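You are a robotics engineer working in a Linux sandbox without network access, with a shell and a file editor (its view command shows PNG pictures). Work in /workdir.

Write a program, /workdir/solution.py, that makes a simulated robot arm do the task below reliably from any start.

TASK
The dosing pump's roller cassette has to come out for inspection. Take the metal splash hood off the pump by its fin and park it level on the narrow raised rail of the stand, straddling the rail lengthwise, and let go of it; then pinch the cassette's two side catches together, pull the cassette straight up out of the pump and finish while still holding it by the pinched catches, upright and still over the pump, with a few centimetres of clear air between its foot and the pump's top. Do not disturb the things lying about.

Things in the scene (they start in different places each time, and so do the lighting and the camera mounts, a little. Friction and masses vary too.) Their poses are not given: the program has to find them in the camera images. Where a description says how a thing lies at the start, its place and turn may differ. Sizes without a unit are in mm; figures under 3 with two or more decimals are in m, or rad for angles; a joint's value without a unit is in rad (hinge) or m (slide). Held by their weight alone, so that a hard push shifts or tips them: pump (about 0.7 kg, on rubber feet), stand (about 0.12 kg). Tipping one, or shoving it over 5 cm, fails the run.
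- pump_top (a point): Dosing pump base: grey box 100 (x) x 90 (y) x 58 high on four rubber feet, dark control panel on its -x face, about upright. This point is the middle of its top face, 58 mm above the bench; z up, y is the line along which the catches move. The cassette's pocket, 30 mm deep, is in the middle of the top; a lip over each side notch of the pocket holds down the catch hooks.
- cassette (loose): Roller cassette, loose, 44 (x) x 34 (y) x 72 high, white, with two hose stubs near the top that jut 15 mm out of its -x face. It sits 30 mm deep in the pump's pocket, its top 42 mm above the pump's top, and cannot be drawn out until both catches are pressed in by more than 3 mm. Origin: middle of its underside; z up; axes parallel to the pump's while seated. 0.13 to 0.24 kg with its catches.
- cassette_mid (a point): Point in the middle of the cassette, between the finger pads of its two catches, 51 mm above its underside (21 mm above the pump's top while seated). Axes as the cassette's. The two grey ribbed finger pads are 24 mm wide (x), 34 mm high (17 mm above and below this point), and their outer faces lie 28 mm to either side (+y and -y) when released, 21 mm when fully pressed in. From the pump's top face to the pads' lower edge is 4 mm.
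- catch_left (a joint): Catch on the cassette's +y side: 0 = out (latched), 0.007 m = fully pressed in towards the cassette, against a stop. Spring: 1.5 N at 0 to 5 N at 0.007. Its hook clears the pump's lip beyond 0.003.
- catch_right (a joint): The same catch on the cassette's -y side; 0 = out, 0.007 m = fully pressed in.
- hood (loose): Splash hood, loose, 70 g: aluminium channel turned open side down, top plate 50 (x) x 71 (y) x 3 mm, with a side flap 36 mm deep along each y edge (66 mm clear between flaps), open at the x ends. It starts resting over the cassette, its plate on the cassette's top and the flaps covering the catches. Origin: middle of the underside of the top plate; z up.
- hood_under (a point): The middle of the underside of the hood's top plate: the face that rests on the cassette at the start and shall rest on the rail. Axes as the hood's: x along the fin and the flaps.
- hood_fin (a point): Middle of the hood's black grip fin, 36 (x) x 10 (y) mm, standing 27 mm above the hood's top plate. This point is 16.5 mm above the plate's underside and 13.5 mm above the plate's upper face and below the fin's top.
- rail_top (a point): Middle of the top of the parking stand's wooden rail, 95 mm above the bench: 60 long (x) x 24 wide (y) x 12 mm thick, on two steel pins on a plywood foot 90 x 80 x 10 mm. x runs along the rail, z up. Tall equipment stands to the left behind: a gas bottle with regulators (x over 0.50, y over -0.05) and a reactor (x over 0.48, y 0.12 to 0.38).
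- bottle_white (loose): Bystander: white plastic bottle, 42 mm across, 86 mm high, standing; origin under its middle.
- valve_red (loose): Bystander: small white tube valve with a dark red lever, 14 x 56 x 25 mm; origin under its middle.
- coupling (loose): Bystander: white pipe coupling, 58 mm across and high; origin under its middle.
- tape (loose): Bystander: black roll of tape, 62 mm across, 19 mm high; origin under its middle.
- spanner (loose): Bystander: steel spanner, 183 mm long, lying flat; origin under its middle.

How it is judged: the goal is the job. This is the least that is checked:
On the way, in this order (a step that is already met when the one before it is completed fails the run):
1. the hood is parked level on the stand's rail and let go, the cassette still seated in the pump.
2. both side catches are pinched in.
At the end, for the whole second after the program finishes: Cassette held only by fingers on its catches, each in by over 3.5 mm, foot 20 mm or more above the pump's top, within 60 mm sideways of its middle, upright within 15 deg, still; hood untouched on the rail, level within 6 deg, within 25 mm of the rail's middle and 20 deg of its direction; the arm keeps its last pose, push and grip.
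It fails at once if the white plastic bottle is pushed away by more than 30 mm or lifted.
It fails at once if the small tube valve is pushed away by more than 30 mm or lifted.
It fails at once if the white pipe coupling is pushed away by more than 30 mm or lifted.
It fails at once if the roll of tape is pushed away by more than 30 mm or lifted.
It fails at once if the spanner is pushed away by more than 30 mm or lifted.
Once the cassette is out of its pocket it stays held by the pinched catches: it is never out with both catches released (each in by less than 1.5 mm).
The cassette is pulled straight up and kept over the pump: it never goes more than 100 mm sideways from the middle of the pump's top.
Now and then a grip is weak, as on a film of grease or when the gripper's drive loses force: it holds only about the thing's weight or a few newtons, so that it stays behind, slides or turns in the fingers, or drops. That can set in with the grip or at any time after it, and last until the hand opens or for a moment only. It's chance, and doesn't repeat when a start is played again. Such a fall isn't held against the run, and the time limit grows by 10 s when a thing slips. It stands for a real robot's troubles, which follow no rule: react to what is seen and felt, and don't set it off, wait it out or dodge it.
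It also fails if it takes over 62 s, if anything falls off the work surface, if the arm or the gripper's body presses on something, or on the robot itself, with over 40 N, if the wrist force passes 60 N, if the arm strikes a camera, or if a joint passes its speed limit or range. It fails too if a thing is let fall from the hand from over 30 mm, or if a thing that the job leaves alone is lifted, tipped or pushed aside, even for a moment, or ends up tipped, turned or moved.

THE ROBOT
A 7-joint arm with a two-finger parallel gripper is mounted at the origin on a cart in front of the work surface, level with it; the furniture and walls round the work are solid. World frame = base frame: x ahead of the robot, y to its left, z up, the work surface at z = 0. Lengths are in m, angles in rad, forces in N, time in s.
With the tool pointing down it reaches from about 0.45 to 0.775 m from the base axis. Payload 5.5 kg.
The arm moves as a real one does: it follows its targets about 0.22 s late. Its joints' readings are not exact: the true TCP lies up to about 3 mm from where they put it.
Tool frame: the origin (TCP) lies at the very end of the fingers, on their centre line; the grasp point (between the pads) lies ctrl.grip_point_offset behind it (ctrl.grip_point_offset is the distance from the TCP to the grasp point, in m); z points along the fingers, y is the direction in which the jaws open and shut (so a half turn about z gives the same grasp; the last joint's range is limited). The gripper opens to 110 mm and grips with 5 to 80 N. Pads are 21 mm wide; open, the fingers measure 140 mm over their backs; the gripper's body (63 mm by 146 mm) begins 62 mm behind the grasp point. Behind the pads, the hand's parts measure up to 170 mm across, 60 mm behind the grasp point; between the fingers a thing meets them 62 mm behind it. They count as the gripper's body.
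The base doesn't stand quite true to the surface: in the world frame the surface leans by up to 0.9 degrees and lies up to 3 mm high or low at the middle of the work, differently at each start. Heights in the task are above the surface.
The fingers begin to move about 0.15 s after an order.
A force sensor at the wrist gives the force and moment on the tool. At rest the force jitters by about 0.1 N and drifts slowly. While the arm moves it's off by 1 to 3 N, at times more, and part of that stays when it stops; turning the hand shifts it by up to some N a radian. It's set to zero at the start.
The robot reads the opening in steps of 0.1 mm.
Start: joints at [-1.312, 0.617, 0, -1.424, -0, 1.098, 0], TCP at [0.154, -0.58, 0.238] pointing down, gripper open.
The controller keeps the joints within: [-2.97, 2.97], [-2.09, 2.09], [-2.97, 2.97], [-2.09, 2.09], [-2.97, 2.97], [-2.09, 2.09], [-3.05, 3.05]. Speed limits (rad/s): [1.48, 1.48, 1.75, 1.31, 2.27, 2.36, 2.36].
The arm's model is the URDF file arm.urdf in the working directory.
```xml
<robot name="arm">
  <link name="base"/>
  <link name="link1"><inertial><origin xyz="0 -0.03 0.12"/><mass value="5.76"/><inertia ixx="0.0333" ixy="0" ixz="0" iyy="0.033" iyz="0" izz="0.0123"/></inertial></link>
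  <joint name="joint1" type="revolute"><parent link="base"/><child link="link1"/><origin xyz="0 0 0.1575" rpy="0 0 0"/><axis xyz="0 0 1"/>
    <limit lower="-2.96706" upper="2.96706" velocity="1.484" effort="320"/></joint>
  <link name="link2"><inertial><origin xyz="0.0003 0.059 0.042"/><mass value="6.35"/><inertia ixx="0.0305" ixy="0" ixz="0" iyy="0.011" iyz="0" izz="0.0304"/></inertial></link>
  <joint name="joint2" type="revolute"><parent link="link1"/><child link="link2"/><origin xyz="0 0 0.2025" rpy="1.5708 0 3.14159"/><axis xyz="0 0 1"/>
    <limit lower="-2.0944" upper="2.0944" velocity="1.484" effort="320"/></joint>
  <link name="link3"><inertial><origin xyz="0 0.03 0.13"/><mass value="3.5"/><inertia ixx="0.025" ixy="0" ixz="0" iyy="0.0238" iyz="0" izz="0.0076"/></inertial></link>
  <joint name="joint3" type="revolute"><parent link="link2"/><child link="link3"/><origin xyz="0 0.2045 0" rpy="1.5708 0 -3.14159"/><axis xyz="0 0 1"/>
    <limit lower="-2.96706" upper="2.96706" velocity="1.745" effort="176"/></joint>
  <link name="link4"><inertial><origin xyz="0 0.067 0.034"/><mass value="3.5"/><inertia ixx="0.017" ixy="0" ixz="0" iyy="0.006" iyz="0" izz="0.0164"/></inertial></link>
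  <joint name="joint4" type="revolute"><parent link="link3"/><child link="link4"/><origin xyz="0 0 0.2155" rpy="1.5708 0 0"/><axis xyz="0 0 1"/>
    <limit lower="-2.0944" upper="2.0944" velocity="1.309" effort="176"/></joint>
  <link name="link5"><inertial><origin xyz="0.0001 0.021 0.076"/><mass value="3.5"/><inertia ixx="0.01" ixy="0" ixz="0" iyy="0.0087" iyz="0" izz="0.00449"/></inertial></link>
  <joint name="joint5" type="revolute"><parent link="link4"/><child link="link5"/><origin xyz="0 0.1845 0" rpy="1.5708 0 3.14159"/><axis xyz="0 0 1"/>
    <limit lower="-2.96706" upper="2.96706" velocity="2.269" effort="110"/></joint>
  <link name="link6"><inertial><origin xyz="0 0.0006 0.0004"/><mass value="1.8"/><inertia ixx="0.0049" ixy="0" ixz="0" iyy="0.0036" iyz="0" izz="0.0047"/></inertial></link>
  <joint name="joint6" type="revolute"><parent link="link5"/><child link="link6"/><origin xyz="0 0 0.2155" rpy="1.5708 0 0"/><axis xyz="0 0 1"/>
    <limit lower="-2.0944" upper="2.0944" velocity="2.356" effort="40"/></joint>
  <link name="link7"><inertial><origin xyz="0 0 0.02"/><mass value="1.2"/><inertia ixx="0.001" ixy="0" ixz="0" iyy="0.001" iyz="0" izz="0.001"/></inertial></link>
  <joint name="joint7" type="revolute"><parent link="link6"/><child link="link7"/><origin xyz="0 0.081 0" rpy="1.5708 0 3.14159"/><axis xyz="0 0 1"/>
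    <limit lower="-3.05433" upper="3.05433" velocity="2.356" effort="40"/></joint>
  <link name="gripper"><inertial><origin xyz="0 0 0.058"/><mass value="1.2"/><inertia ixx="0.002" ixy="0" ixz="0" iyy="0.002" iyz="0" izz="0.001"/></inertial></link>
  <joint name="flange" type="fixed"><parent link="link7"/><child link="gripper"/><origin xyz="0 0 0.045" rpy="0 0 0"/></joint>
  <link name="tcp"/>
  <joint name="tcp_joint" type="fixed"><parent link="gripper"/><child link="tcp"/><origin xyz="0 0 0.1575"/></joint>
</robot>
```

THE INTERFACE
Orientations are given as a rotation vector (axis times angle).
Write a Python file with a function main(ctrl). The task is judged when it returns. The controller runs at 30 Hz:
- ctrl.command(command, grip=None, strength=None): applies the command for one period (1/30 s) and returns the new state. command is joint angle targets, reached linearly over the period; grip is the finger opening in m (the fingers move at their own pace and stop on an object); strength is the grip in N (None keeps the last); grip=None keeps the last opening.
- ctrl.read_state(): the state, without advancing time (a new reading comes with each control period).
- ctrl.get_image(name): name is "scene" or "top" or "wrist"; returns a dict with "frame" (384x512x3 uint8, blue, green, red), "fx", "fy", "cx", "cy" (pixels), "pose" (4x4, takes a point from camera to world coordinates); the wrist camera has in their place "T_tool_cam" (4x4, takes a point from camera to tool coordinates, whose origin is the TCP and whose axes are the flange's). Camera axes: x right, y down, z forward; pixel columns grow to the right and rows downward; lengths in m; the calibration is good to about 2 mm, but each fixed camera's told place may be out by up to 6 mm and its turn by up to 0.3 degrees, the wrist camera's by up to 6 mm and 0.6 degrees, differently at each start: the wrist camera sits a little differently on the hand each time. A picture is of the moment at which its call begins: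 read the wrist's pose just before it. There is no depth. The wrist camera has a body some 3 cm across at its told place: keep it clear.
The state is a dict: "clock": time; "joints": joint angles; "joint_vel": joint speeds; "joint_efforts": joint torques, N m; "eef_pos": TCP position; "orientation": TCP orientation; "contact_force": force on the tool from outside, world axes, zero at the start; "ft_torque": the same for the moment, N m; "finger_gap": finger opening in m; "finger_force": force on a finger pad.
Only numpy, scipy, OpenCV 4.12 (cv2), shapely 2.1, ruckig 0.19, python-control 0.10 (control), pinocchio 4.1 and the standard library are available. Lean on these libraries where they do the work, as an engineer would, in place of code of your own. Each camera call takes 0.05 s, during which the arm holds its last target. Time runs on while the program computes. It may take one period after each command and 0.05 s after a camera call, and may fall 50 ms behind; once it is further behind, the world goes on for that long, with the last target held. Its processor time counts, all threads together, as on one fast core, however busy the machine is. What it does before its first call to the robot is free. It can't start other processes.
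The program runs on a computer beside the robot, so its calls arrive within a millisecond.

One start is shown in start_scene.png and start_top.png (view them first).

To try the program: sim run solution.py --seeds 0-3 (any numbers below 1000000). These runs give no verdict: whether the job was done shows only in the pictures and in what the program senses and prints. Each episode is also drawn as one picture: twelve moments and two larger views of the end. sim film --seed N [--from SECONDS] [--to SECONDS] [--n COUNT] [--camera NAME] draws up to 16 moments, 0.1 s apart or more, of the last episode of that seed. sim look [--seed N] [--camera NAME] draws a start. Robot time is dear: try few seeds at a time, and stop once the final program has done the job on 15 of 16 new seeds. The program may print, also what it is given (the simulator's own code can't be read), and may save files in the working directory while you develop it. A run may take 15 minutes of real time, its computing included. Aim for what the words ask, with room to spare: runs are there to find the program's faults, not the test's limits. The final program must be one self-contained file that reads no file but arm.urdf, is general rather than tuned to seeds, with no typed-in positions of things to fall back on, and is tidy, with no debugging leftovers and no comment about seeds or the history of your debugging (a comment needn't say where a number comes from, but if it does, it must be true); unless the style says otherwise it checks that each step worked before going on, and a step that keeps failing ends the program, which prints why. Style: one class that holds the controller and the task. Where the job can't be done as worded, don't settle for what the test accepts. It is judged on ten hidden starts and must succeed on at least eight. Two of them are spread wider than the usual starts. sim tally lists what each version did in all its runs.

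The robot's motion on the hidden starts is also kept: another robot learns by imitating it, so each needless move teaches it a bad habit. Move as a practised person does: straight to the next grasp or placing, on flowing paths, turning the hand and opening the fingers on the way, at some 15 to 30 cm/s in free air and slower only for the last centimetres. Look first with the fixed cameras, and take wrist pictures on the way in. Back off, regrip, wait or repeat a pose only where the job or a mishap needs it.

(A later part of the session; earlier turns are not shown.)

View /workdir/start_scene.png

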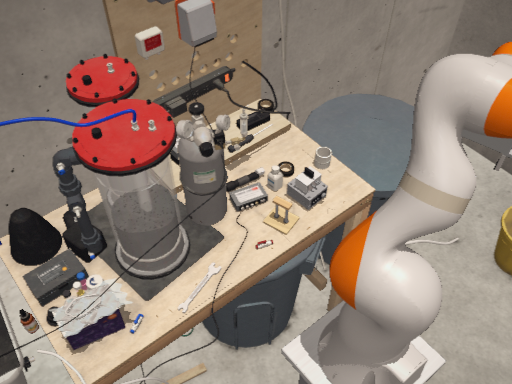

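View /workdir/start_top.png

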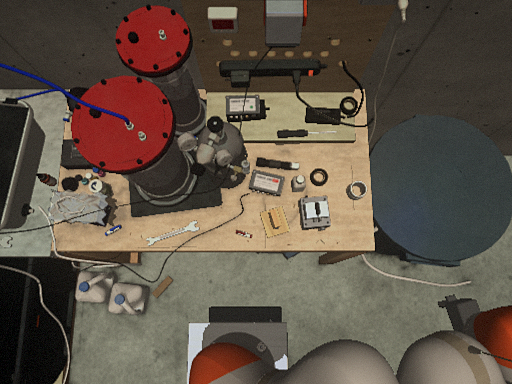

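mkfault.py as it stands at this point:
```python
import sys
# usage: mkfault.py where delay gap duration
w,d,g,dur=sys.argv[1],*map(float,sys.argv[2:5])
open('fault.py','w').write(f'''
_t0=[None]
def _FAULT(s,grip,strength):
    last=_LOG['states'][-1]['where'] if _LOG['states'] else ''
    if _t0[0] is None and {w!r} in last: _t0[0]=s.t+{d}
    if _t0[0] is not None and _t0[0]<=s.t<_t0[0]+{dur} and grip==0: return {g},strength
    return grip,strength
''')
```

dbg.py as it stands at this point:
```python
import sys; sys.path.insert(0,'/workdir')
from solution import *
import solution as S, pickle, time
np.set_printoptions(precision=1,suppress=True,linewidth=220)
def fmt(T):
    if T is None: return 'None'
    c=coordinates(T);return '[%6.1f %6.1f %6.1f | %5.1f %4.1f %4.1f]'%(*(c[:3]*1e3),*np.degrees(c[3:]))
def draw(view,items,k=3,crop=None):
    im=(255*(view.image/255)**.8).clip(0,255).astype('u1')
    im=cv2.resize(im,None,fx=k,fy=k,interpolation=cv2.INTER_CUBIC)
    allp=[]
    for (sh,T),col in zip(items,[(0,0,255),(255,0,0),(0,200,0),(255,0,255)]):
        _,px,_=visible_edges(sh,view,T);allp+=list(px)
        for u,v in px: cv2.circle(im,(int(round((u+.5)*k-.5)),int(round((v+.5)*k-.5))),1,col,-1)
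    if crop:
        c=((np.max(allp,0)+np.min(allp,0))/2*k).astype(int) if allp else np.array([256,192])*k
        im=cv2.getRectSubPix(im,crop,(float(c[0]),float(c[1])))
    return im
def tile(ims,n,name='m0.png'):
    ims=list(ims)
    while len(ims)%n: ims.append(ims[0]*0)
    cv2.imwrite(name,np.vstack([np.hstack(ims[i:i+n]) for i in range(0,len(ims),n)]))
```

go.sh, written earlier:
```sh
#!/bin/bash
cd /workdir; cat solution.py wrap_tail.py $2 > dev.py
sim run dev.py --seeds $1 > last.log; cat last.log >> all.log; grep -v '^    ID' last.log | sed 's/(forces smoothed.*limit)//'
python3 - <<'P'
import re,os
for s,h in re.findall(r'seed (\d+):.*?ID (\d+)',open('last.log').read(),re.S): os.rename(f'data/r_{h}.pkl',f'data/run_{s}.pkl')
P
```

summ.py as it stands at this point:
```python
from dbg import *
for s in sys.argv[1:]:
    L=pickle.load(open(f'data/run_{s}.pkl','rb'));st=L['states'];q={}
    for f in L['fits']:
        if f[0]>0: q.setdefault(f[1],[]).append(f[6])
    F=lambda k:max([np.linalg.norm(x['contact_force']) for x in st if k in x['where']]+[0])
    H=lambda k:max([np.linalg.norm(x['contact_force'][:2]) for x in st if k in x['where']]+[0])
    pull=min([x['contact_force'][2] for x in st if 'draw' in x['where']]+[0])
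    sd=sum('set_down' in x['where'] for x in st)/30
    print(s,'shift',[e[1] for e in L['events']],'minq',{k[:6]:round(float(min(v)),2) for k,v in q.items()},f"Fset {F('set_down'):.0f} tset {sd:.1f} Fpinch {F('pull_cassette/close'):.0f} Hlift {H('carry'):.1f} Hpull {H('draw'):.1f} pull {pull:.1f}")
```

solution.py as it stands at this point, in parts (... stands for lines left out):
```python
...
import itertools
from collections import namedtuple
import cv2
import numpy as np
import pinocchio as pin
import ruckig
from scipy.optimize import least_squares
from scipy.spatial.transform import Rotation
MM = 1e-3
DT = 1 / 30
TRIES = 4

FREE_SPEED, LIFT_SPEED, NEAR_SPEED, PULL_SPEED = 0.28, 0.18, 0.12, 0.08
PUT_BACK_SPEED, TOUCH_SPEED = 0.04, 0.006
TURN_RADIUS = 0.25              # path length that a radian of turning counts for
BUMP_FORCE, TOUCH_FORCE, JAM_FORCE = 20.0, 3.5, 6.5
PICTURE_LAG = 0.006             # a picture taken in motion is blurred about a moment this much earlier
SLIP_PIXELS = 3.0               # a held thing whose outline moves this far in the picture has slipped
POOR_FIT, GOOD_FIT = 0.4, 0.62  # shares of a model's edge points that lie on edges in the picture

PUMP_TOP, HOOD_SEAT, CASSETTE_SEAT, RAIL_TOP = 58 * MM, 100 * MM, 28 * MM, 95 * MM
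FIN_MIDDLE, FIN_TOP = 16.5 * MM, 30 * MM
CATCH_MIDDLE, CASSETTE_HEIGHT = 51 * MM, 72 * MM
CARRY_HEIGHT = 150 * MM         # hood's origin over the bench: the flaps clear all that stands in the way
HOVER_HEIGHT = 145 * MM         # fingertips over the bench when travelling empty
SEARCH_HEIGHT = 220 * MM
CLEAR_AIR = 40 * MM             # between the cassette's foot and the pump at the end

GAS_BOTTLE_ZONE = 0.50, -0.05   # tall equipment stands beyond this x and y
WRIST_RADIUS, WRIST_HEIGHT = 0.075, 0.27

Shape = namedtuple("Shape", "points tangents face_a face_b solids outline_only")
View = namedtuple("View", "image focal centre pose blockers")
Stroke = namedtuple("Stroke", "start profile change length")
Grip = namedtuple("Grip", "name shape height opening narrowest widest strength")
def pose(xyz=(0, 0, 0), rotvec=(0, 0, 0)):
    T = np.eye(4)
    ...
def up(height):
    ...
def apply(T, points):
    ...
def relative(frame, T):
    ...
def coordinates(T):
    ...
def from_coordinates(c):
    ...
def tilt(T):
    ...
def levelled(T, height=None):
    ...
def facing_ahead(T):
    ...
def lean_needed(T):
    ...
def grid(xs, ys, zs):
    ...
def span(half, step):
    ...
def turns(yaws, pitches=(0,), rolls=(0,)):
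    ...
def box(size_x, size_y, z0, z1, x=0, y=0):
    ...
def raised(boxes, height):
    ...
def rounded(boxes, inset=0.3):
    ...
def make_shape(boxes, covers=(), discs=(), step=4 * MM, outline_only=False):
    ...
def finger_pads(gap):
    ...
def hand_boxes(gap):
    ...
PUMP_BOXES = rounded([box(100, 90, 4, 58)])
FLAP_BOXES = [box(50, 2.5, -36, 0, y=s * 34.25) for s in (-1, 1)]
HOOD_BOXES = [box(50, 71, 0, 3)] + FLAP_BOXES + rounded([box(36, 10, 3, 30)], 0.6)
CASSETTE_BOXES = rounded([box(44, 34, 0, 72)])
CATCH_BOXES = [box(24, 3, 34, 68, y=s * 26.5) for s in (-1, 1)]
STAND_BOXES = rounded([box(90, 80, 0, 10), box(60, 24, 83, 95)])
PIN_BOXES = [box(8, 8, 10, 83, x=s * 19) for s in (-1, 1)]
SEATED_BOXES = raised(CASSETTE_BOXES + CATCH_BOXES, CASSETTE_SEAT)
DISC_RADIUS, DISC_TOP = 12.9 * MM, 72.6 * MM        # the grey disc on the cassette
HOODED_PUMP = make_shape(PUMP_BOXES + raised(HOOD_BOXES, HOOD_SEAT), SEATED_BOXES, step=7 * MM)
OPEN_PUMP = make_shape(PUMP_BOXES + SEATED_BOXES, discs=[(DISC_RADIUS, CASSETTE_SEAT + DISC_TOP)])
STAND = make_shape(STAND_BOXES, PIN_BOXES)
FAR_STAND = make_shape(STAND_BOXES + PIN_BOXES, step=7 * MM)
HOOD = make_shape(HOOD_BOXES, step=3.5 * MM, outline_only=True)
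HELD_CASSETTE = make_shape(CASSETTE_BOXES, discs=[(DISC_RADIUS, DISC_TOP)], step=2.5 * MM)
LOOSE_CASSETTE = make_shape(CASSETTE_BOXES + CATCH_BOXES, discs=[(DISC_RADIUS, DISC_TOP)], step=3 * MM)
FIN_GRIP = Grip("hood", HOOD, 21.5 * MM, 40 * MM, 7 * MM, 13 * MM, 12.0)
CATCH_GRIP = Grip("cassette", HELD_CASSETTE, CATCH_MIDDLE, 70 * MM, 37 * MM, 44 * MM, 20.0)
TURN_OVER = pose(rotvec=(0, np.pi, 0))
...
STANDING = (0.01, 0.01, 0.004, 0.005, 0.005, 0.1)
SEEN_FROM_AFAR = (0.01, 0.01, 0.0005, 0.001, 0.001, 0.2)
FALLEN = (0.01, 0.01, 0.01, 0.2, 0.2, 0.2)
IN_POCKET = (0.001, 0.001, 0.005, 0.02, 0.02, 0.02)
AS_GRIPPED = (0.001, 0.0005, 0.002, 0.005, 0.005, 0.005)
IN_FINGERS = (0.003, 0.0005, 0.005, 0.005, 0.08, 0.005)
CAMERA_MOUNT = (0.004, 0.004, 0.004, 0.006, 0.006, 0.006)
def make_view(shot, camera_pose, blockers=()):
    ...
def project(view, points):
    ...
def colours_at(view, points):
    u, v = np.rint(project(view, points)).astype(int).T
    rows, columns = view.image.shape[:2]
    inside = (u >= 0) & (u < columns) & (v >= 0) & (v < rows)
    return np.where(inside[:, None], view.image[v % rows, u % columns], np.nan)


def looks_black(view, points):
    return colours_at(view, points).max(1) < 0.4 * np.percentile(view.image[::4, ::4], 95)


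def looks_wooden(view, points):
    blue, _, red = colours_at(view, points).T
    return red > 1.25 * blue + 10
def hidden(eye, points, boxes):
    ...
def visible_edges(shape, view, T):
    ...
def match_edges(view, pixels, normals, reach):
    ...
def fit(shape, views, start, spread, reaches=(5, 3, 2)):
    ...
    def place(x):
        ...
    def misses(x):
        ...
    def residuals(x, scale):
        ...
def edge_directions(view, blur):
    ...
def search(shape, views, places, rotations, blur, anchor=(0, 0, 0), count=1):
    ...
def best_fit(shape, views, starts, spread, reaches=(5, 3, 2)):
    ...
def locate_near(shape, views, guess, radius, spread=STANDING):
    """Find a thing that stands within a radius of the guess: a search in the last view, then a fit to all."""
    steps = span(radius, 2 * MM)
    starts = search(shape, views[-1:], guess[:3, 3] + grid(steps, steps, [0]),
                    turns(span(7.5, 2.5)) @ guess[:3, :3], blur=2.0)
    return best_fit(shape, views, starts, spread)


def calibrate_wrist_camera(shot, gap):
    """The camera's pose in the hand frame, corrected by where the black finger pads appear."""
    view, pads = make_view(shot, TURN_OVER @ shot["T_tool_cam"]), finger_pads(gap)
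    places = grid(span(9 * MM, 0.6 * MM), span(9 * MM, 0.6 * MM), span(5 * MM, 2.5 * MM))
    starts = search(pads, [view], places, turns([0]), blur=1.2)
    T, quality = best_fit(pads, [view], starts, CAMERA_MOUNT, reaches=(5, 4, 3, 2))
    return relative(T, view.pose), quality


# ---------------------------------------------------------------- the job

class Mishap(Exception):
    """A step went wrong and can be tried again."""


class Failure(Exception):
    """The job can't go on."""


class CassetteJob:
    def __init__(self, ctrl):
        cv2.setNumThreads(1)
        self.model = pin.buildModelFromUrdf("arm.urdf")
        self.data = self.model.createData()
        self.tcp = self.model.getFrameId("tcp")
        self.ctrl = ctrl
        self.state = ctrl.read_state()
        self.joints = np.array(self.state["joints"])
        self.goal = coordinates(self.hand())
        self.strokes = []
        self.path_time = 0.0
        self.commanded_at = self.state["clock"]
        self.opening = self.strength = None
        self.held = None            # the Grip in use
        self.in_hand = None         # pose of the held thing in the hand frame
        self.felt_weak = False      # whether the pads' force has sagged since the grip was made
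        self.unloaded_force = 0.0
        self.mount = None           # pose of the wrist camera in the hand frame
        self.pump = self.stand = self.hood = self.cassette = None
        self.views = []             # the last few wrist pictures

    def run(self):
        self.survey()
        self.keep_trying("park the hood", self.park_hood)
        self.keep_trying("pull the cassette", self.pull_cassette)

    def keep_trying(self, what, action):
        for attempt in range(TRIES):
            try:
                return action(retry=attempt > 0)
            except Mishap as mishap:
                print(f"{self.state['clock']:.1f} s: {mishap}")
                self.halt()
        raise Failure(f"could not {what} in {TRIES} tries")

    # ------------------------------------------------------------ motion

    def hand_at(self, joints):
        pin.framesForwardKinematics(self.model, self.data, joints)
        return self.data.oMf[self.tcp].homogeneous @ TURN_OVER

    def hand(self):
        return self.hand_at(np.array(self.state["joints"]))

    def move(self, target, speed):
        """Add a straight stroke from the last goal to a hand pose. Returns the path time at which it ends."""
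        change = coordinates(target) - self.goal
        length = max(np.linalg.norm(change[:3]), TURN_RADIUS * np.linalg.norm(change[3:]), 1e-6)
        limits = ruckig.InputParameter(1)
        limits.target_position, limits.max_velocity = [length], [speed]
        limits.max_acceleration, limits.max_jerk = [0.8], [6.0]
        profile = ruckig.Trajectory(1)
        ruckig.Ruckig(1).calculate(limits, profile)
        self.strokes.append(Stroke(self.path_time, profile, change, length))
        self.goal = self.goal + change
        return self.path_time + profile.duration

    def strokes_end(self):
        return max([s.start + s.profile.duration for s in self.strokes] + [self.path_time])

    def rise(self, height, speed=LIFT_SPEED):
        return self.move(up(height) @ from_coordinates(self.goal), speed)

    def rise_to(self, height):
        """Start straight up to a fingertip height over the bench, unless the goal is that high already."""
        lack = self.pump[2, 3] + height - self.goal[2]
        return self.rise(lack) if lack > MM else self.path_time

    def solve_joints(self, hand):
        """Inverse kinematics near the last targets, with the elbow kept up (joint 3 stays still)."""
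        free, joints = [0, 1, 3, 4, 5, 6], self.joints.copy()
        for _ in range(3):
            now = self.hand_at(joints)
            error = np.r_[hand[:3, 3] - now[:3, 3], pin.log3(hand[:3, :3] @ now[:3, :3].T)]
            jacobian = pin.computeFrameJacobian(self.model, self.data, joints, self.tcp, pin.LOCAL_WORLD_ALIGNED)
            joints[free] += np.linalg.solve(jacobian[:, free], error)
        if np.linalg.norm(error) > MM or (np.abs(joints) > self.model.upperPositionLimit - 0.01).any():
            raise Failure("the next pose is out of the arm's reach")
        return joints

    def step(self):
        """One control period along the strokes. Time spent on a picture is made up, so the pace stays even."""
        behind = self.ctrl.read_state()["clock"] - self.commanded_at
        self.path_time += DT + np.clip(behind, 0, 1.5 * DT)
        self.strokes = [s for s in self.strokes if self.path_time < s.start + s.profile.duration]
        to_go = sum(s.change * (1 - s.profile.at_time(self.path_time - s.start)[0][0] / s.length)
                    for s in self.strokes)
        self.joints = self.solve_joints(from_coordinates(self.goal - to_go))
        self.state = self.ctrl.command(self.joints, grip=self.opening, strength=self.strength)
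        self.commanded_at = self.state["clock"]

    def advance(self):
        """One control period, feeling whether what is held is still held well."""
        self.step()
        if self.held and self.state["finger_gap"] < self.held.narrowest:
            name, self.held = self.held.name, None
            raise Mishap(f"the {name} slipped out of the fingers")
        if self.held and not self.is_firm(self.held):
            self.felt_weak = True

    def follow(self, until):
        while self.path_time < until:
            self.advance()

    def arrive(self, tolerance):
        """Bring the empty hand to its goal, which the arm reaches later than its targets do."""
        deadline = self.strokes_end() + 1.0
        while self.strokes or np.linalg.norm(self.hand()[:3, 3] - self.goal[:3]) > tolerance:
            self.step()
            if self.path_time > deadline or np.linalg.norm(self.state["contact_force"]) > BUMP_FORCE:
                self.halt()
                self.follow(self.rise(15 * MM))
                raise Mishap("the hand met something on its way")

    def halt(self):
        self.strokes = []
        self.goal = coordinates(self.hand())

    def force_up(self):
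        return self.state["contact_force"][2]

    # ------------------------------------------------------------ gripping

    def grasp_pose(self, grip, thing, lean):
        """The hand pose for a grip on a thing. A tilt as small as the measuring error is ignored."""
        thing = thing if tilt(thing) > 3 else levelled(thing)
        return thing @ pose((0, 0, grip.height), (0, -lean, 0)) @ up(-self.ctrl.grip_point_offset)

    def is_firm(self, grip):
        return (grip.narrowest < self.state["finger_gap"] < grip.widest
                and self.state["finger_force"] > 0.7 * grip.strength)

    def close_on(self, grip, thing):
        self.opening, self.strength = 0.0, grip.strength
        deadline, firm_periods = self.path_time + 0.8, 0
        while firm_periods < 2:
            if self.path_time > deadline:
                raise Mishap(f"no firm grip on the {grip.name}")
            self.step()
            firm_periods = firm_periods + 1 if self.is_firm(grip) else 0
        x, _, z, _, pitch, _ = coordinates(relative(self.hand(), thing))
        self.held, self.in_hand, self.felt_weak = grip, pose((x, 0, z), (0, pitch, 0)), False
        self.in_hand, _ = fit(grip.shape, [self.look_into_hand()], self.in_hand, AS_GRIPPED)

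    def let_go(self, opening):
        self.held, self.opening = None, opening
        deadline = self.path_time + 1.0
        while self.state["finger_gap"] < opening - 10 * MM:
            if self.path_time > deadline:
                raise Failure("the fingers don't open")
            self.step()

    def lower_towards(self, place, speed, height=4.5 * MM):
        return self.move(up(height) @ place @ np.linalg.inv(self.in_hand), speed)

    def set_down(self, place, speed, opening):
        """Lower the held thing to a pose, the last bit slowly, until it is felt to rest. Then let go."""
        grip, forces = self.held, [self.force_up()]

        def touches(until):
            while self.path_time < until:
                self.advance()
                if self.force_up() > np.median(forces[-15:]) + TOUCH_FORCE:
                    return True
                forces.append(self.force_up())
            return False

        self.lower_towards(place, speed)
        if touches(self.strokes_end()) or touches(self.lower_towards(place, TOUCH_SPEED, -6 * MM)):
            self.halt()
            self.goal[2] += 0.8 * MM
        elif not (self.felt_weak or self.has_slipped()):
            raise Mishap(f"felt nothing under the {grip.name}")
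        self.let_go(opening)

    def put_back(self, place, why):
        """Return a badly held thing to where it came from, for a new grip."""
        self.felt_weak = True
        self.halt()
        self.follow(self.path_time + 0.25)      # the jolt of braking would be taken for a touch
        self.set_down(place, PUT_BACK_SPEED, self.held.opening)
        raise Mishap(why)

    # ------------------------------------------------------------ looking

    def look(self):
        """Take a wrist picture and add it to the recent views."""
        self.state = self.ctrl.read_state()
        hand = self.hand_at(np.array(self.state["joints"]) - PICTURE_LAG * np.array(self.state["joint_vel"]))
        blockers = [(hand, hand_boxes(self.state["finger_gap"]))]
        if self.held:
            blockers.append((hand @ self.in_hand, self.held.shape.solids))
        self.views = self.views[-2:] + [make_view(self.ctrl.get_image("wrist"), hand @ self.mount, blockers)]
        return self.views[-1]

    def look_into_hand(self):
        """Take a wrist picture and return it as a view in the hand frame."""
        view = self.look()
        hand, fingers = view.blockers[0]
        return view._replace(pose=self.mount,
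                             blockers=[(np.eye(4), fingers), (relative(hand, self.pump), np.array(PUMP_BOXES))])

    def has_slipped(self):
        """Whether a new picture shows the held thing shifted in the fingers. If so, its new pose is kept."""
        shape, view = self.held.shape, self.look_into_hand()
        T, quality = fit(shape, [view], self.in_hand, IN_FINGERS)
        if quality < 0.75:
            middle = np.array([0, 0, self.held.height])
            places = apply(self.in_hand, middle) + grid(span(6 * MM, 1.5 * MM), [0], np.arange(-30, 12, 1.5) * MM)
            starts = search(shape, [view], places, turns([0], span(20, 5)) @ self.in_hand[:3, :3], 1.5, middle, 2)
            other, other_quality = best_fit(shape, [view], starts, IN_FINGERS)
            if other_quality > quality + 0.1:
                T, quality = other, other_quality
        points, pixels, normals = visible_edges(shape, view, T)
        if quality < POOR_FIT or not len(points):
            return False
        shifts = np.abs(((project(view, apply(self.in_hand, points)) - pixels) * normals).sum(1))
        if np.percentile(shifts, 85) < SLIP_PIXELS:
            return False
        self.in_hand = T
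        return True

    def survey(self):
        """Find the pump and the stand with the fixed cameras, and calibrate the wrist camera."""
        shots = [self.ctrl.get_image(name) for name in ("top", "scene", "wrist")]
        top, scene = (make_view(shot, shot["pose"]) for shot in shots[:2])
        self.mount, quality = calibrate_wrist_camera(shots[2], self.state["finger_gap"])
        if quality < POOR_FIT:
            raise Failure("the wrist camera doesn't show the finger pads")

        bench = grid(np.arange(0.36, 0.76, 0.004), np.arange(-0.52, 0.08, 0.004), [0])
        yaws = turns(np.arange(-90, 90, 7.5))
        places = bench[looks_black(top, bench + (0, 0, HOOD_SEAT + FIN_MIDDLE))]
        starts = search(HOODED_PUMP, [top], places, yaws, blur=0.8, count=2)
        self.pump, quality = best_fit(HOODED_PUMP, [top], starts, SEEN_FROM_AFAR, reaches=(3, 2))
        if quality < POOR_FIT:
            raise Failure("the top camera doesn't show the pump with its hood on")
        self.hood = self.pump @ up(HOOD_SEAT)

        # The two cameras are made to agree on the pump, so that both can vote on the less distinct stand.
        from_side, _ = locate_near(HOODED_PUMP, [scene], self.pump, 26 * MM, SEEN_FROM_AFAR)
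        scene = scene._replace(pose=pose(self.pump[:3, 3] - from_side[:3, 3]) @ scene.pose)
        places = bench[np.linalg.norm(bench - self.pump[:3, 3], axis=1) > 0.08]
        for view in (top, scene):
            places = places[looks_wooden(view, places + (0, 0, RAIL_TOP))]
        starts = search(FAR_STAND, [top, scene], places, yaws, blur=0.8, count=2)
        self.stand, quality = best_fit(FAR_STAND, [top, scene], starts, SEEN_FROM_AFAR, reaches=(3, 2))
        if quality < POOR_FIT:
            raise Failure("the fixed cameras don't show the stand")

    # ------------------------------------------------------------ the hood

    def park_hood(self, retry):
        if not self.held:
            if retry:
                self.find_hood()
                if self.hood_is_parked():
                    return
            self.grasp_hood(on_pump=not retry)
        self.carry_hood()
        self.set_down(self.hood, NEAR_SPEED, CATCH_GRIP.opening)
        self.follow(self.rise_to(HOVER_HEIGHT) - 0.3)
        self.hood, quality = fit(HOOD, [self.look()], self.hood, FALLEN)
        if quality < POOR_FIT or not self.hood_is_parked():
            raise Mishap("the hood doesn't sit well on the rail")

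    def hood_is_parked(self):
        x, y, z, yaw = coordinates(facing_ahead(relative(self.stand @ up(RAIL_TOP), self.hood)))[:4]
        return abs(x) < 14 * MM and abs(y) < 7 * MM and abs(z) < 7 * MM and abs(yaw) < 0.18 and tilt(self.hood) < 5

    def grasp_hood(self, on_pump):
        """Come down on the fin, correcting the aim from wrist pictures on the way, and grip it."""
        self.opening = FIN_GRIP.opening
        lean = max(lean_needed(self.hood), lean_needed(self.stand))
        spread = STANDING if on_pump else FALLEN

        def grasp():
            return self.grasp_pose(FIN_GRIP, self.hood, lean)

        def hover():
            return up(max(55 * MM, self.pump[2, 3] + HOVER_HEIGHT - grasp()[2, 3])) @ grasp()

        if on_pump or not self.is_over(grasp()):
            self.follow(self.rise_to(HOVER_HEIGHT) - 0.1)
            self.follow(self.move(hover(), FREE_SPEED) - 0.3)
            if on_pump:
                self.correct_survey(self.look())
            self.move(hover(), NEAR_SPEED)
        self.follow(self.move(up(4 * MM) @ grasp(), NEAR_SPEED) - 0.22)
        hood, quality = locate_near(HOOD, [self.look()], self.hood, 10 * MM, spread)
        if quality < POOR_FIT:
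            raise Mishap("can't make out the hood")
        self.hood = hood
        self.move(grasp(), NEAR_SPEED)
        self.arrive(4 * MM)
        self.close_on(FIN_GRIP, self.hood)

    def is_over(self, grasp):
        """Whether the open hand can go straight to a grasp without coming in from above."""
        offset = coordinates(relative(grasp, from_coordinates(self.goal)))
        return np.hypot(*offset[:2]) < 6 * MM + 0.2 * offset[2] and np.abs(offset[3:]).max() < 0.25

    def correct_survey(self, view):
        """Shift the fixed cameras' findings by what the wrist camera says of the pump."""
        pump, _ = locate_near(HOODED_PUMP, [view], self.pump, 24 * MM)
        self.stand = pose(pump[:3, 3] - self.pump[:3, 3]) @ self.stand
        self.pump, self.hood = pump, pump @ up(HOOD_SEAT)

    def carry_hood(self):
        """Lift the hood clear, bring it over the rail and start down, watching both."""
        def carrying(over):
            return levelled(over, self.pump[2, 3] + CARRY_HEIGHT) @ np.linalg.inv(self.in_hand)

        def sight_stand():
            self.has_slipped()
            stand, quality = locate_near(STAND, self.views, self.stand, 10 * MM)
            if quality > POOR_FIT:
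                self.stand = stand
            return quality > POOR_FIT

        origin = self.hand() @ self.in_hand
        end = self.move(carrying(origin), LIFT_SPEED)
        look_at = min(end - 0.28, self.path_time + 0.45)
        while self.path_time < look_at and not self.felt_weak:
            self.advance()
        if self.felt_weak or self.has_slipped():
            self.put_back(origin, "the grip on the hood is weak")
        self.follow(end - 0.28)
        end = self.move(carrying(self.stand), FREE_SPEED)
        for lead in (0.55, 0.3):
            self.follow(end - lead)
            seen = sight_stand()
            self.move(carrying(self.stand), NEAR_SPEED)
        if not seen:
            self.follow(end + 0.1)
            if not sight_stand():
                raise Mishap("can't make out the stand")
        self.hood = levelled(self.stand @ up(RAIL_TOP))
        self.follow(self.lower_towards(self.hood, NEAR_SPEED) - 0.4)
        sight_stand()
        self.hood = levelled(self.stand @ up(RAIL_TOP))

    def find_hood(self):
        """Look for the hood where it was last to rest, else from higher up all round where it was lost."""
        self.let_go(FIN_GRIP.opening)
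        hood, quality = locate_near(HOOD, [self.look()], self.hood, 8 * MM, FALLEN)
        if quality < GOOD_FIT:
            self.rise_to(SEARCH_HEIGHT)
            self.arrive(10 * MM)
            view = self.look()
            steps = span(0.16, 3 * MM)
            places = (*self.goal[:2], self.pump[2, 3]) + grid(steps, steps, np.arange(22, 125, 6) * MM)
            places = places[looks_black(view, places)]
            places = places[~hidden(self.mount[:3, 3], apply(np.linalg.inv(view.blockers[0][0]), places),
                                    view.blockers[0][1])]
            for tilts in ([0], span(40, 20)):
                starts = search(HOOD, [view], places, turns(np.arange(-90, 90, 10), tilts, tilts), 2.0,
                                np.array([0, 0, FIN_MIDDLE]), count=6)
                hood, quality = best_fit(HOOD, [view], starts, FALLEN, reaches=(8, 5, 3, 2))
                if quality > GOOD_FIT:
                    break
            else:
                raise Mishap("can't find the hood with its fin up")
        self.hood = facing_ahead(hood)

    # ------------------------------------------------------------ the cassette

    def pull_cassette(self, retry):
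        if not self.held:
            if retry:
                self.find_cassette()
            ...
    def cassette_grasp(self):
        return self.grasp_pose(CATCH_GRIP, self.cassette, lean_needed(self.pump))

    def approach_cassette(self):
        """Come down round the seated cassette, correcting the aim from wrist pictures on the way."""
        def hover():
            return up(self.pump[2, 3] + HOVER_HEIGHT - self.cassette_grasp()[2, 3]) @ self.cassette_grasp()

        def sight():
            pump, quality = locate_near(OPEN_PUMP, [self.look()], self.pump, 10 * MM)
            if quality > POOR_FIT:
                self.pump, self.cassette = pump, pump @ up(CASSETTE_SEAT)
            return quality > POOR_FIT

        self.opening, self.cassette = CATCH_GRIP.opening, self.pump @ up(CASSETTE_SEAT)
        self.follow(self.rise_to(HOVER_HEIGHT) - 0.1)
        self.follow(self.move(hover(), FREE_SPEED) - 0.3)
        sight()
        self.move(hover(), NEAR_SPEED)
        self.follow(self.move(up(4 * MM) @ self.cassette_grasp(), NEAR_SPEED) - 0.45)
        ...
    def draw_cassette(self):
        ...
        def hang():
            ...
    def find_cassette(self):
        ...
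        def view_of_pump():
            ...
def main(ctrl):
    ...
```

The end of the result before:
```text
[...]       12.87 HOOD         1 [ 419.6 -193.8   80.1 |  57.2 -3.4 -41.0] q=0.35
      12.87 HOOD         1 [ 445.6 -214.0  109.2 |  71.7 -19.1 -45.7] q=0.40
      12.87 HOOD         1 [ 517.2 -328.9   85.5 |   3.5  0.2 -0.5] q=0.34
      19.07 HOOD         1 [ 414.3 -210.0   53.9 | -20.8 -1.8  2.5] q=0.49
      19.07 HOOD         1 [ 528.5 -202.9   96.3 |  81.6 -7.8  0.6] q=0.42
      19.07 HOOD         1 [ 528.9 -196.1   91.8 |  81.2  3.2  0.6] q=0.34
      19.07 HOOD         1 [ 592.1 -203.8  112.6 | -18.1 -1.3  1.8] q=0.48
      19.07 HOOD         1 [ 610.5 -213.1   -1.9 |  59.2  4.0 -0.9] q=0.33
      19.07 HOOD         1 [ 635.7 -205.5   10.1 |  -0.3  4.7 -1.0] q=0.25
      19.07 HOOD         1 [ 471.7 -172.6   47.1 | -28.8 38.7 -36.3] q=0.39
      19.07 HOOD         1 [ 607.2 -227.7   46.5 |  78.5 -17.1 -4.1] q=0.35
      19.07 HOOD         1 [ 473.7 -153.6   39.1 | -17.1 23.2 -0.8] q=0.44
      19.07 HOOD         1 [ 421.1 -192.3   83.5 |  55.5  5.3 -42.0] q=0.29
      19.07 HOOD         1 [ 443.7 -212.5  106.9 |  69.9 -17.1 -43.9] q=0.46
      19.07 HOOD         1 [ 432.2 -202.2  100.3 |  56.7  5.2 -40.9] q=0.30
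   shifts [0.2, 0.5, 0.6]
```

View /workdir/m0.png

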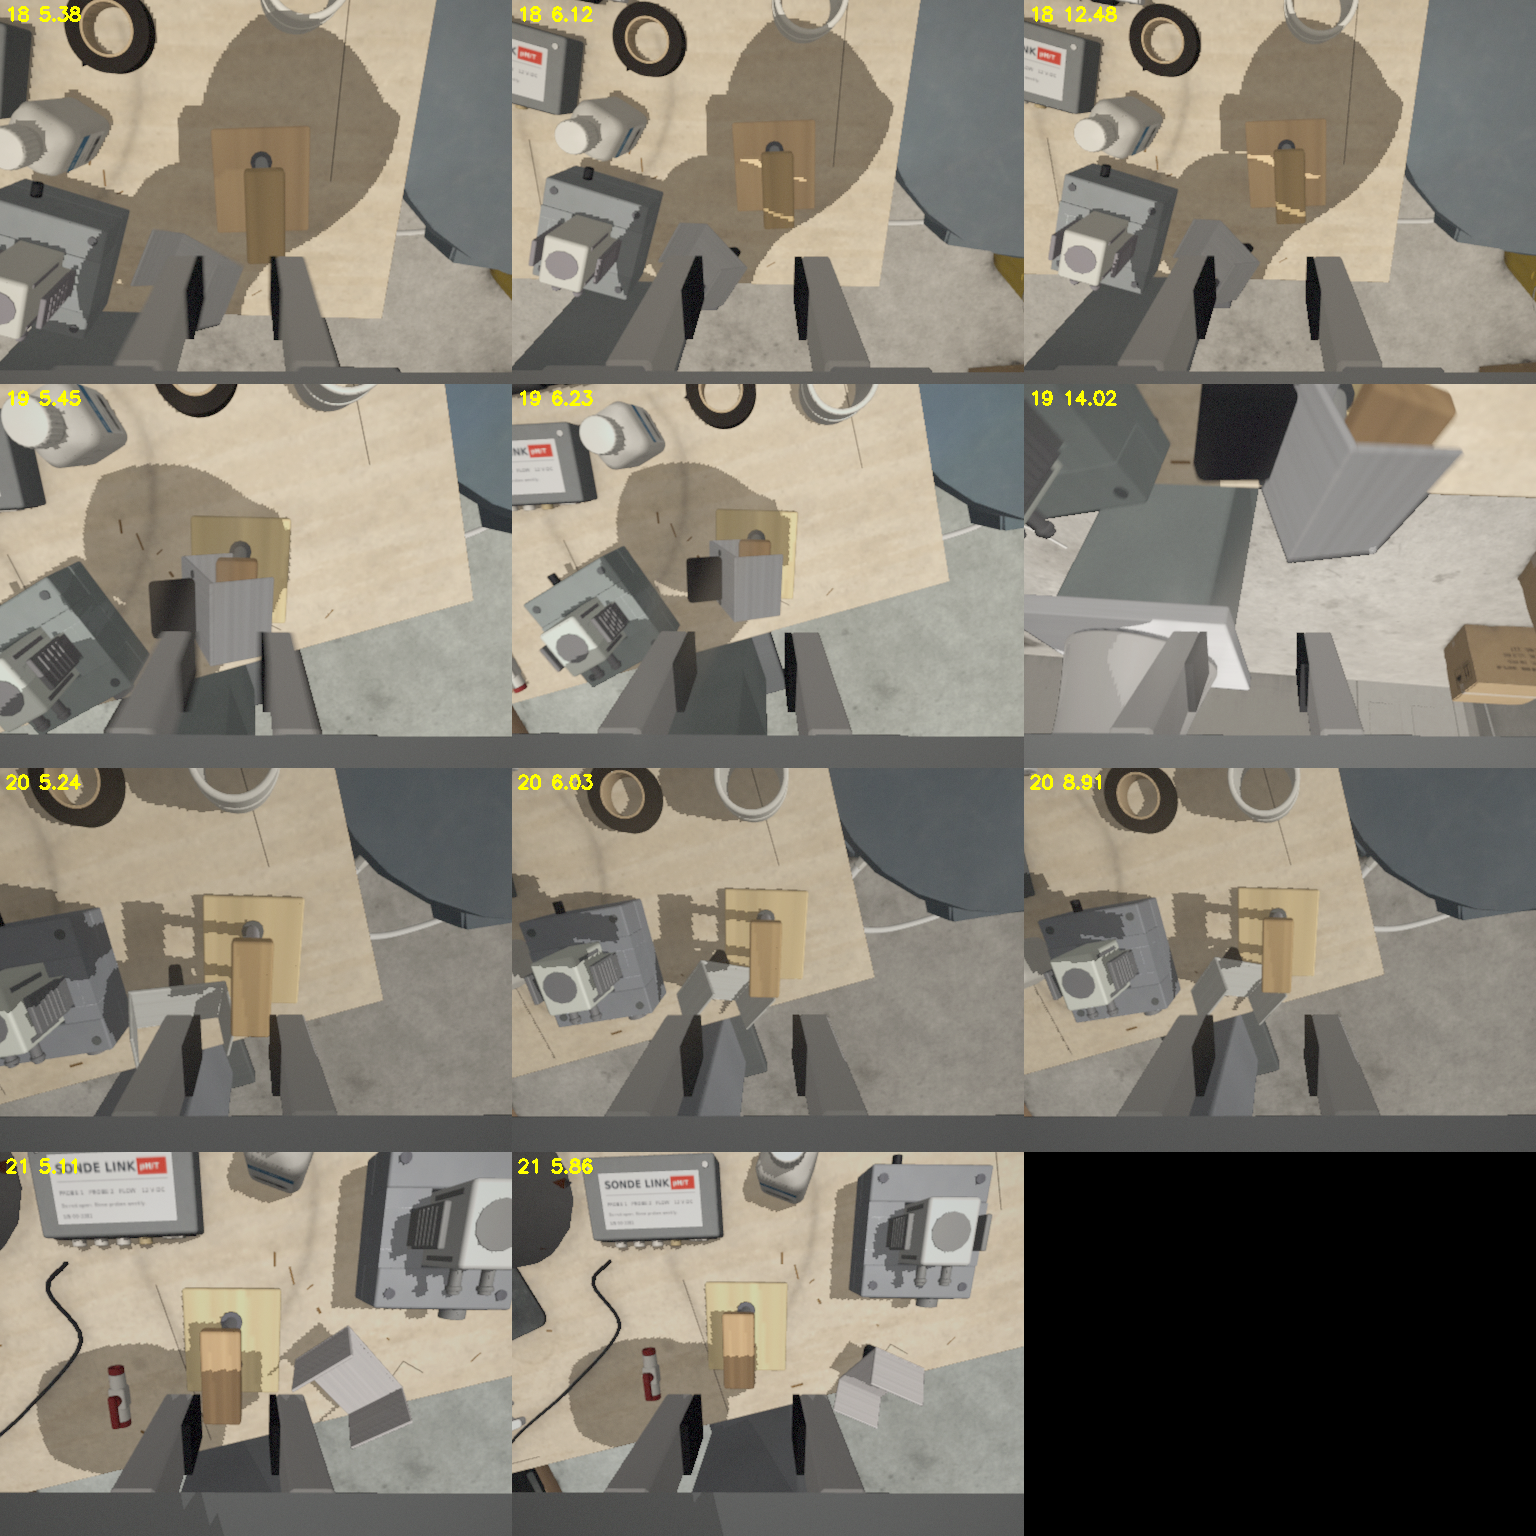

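```bash
cd /workdir; python3 - <<'E'
s=open('solution.py').read()
def rep(a,b):
    global s
    assert s.count(a)==1,a
    s=s.replace(a,b)
def between(a,b,new):
    global s
    i=s.index(a);j=s.index(b,i);s=s[:i]+new+s[j:]
rep('''def looks_black(view, points):
    return colours_at(view, points).max(1) < 0.4 * np.percentile''','''def looks_black(view, points, share_of_white):
    return colours_at(view, points).max(1) < share_of_white * np.percentile''')
rep("looks_black(top, bench + (0, 0, HOOD_SEAT + FIN_MIDDLE))","looks_black(top, bench + (0, 0, HOOD_SEAT + FIN_MIDDLE), 0.4)")
rep("POOR_FIT, GOOD_FIT = 0.4, 0.62","POOR_FIT, GOOD_FIT = 0.4, 0.65")
rep('''def calibrate_wrist''','''def is_hood(view, T, quality):
    """Whether a fitted pose is beyond doubt the hood with its fin up: a black fin on a lighter, grey plate."""
    if quality < GOOD_FIT or tilt(T) > 25:
        return False
    fin = apply(T, MM * grid([-10, 0, 10], [0], [20]))
    plate = apply(T, MM * grid([-15, 0, 15], [-28, -20, 20, 28], [3]))
    return (np.median(colours_at(view, fin)) < 0.65 * np.median(colours_at(view, plate))
            and looks_wooden(view, plate).mean() < 0.3)


def search_for_hood(view, around):
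    """The pose of a fallen hood within 16 cm of a point on the bench, or None."""
    steps = span(0.16, 3 * MM)
    places = around + grid(steps, steps, np.arange(48, 122, 6) * MM)
    places = places[looks_black(view, places, 0.3)]
    hand, fingers = view.blockers[0]
    places = places[~hidden(relative(hand, view.pose)[:3, 3], apply(np.linalg.inv(hand), places), fingers)]
    for tilts in ([0], [-16, 0, 16]):
        rotations = turns(np.arange(-90, 90, 10), tilts, tilts)
        starts = search(HOOD, [view], places, rotations, 2.0, np.array([0, 0, FIN_MIDDLE]), count=6)
        fits = [fit(HOOD, [view], T, FALLEN, reaches=(8, 5, 3, 2)) for T in starts]
        fits = [(T, quality) for T, quality in fits if is_hood(view, T, quality)]
        if fits:
            return max(fits, key=lambda r: r[1])[0]
    return None


def calibrate_wrist''')
between("    def find_hood(","    # ------------------------------------------------------------ the cassette",'''    def find_hood(self):
        """Look for the hood where it was to rest, else from higher up all round where it was lost."""
        self.let_go(FIN_GRIP.opening)
        view = self.look()
        hood, quality = locate_near(HOOD, [view], self.hood, 8 * MM, FALLEN)
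        if not is_hood(view, hood, quality):
            self.opening = FULL_OPENING
            self.follow(self.rise_to(SEARCH_HEIGHT) - 0.3)
            for x, y in (self.goal[:2], (self.pump[:2, 3] + self.stand[:2, 3]) / 2):
                spot = pose((x, y, self.pump[2, 3]))
                self.move(spot @ up(SEARCH_HEIGHT) @ pose(rotvec=(0, -lean_needed(spot), 0)), FREE_SPEED)
                self.arrive(8 * MM)
                hood = search_for_hood(self.look(), spot[:3, 3])
                if hood is not None:
                    break
            else:
                raise Failure("the hood is nowhere to be seen with its fin up")
        self.hood = facing_ahead(hood)

''')
rep("CLEAR_AIR = ","FULL_OPENING = 110 * MM\nCLEAR_AIR = ")
rep('''            if on_pump:
                self.correct_survey(self.look())
''','''            if on_pump:
                self.correct_survey(self.look())
            else:
                self.arrive(5 * MM)
                sight()
''')
rep('''        hood, quality = locate_near(HOOD, [self.look()], self.hood, 10 * MM, spread)
        if quality < POOR_FIT:
            raise Mishap("can't make out the hood")
        self.hood = hood
''','''        sight()
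''')
rep('''        if on_pump or not self.is_over''','''        def sight():
            hood, quality = locate_near(HOOD, [self.look()], self.hood, 10 * MM, STANDING if on_pump else FALLEN)
            if quality < POOR_FIT:
                raise Mishap("can't make out the hood")
            self.hood = hood

        if on_pump or not self.is_over''')
rep("        spread = STANDING if on_pump else FALLEN\n","")
open('solution.py','w').write(s)
E
python3 mkfault.py carry_hood 0.9 0.014 0.25; ./go.sh 0,3,6 fault.py | grep -v drawn;  python3 mkfault.py carry_hood 0.1 0.014 0.8; ./go.sh 22 fault.py| grep -v drawn;  python3 mkfault.py carry_hood 0.4 0.014 0.25; ./go.sh 23 fault.py| grep -v drawn
cat > shots.py <<'E'
from dbg import *
ims=[]
for s in sys.argv[2:]:
    L=pickle.load(open(f'data/run_{s}.pkl','rb'))
    t=next(x['clock'] for x in L['states'] if sys.argv[1] in x['where'])
    sh=[x for x in L['shots'] if x[1]['clock']>t-.04];sh=(sh+sh[-1:]*3)[:3]+sh[-1:]
    for n,st,c in sh:
        im=(255*(c['frame']/255)**.8).astype('u1');cv2.putText(im,f"{s} {st['clock']:.2f}",(5,20),0,.6,(0,255,255),2);ims.append(cv2.resize(im,None,fx=.85,fy=.85,interpolation=cv2.INTER_AREA))
tile(ims,4)
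E
python3 shots.py find_hood 0 3 6 22 23
```

View /workdir/m0.png

```text
seed 0: ran (9.36 s, 1.11 s of it while the program computed)
  peaks : {'wrist_N': 9.84, 'joint_speed': 0.57}
  printed:
    5.1 s: the hood slipped out of the fingers
    Stopped: the hood is nowhere to be seen with its fin up.
seed 3: ran (18.12 s, 0.19 s of it while the program computed)
  peaks : {'wrist_N': 23.33, 'joint_speed': 0.52}
  printed:
    5.0 s: the hood slipped out of the fingers
    Done: the hood is parked and the cassette is held clear of the pump.
seed 6: ran (10.01 s, 1.81 s of it while the program computed)
  peaks : {'wrist_N': 7.04, 'joint_speed': 0.68}
  printed:
    5.0 s: the hood slipped out of the fingers
    Stopped: the hood is nowhere to be seen with its fin up.
3 run
seed 22: ran (13.65 s, 0.1 s of it while the program computed)
  peaks : {'wrist_N': 18.54, 'joint_speed': 0.36}
  printed:
    4.8 s: the grip on the hood is weak
    Done: the hood is parked and the cassette is held clear of the pump.
1 run
seed 23: ran (14.99 s, 0.26 s of it while the program computed)
  peaks : {'wrist_N': 18.83, 'joint_speed': 0.5}
  printed:
    4.3 s: the hood slipped out of the fingers
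    Done: the hood is parked and the cassette is held clear of the pump.
1 run
Traceback (most recent call last):
  File "/workdir/shots.py", line 5, in <module>
    t=next(x['clock'] for x in L['states'] if sys.argv[1] in x['where'])
StopIteration
```

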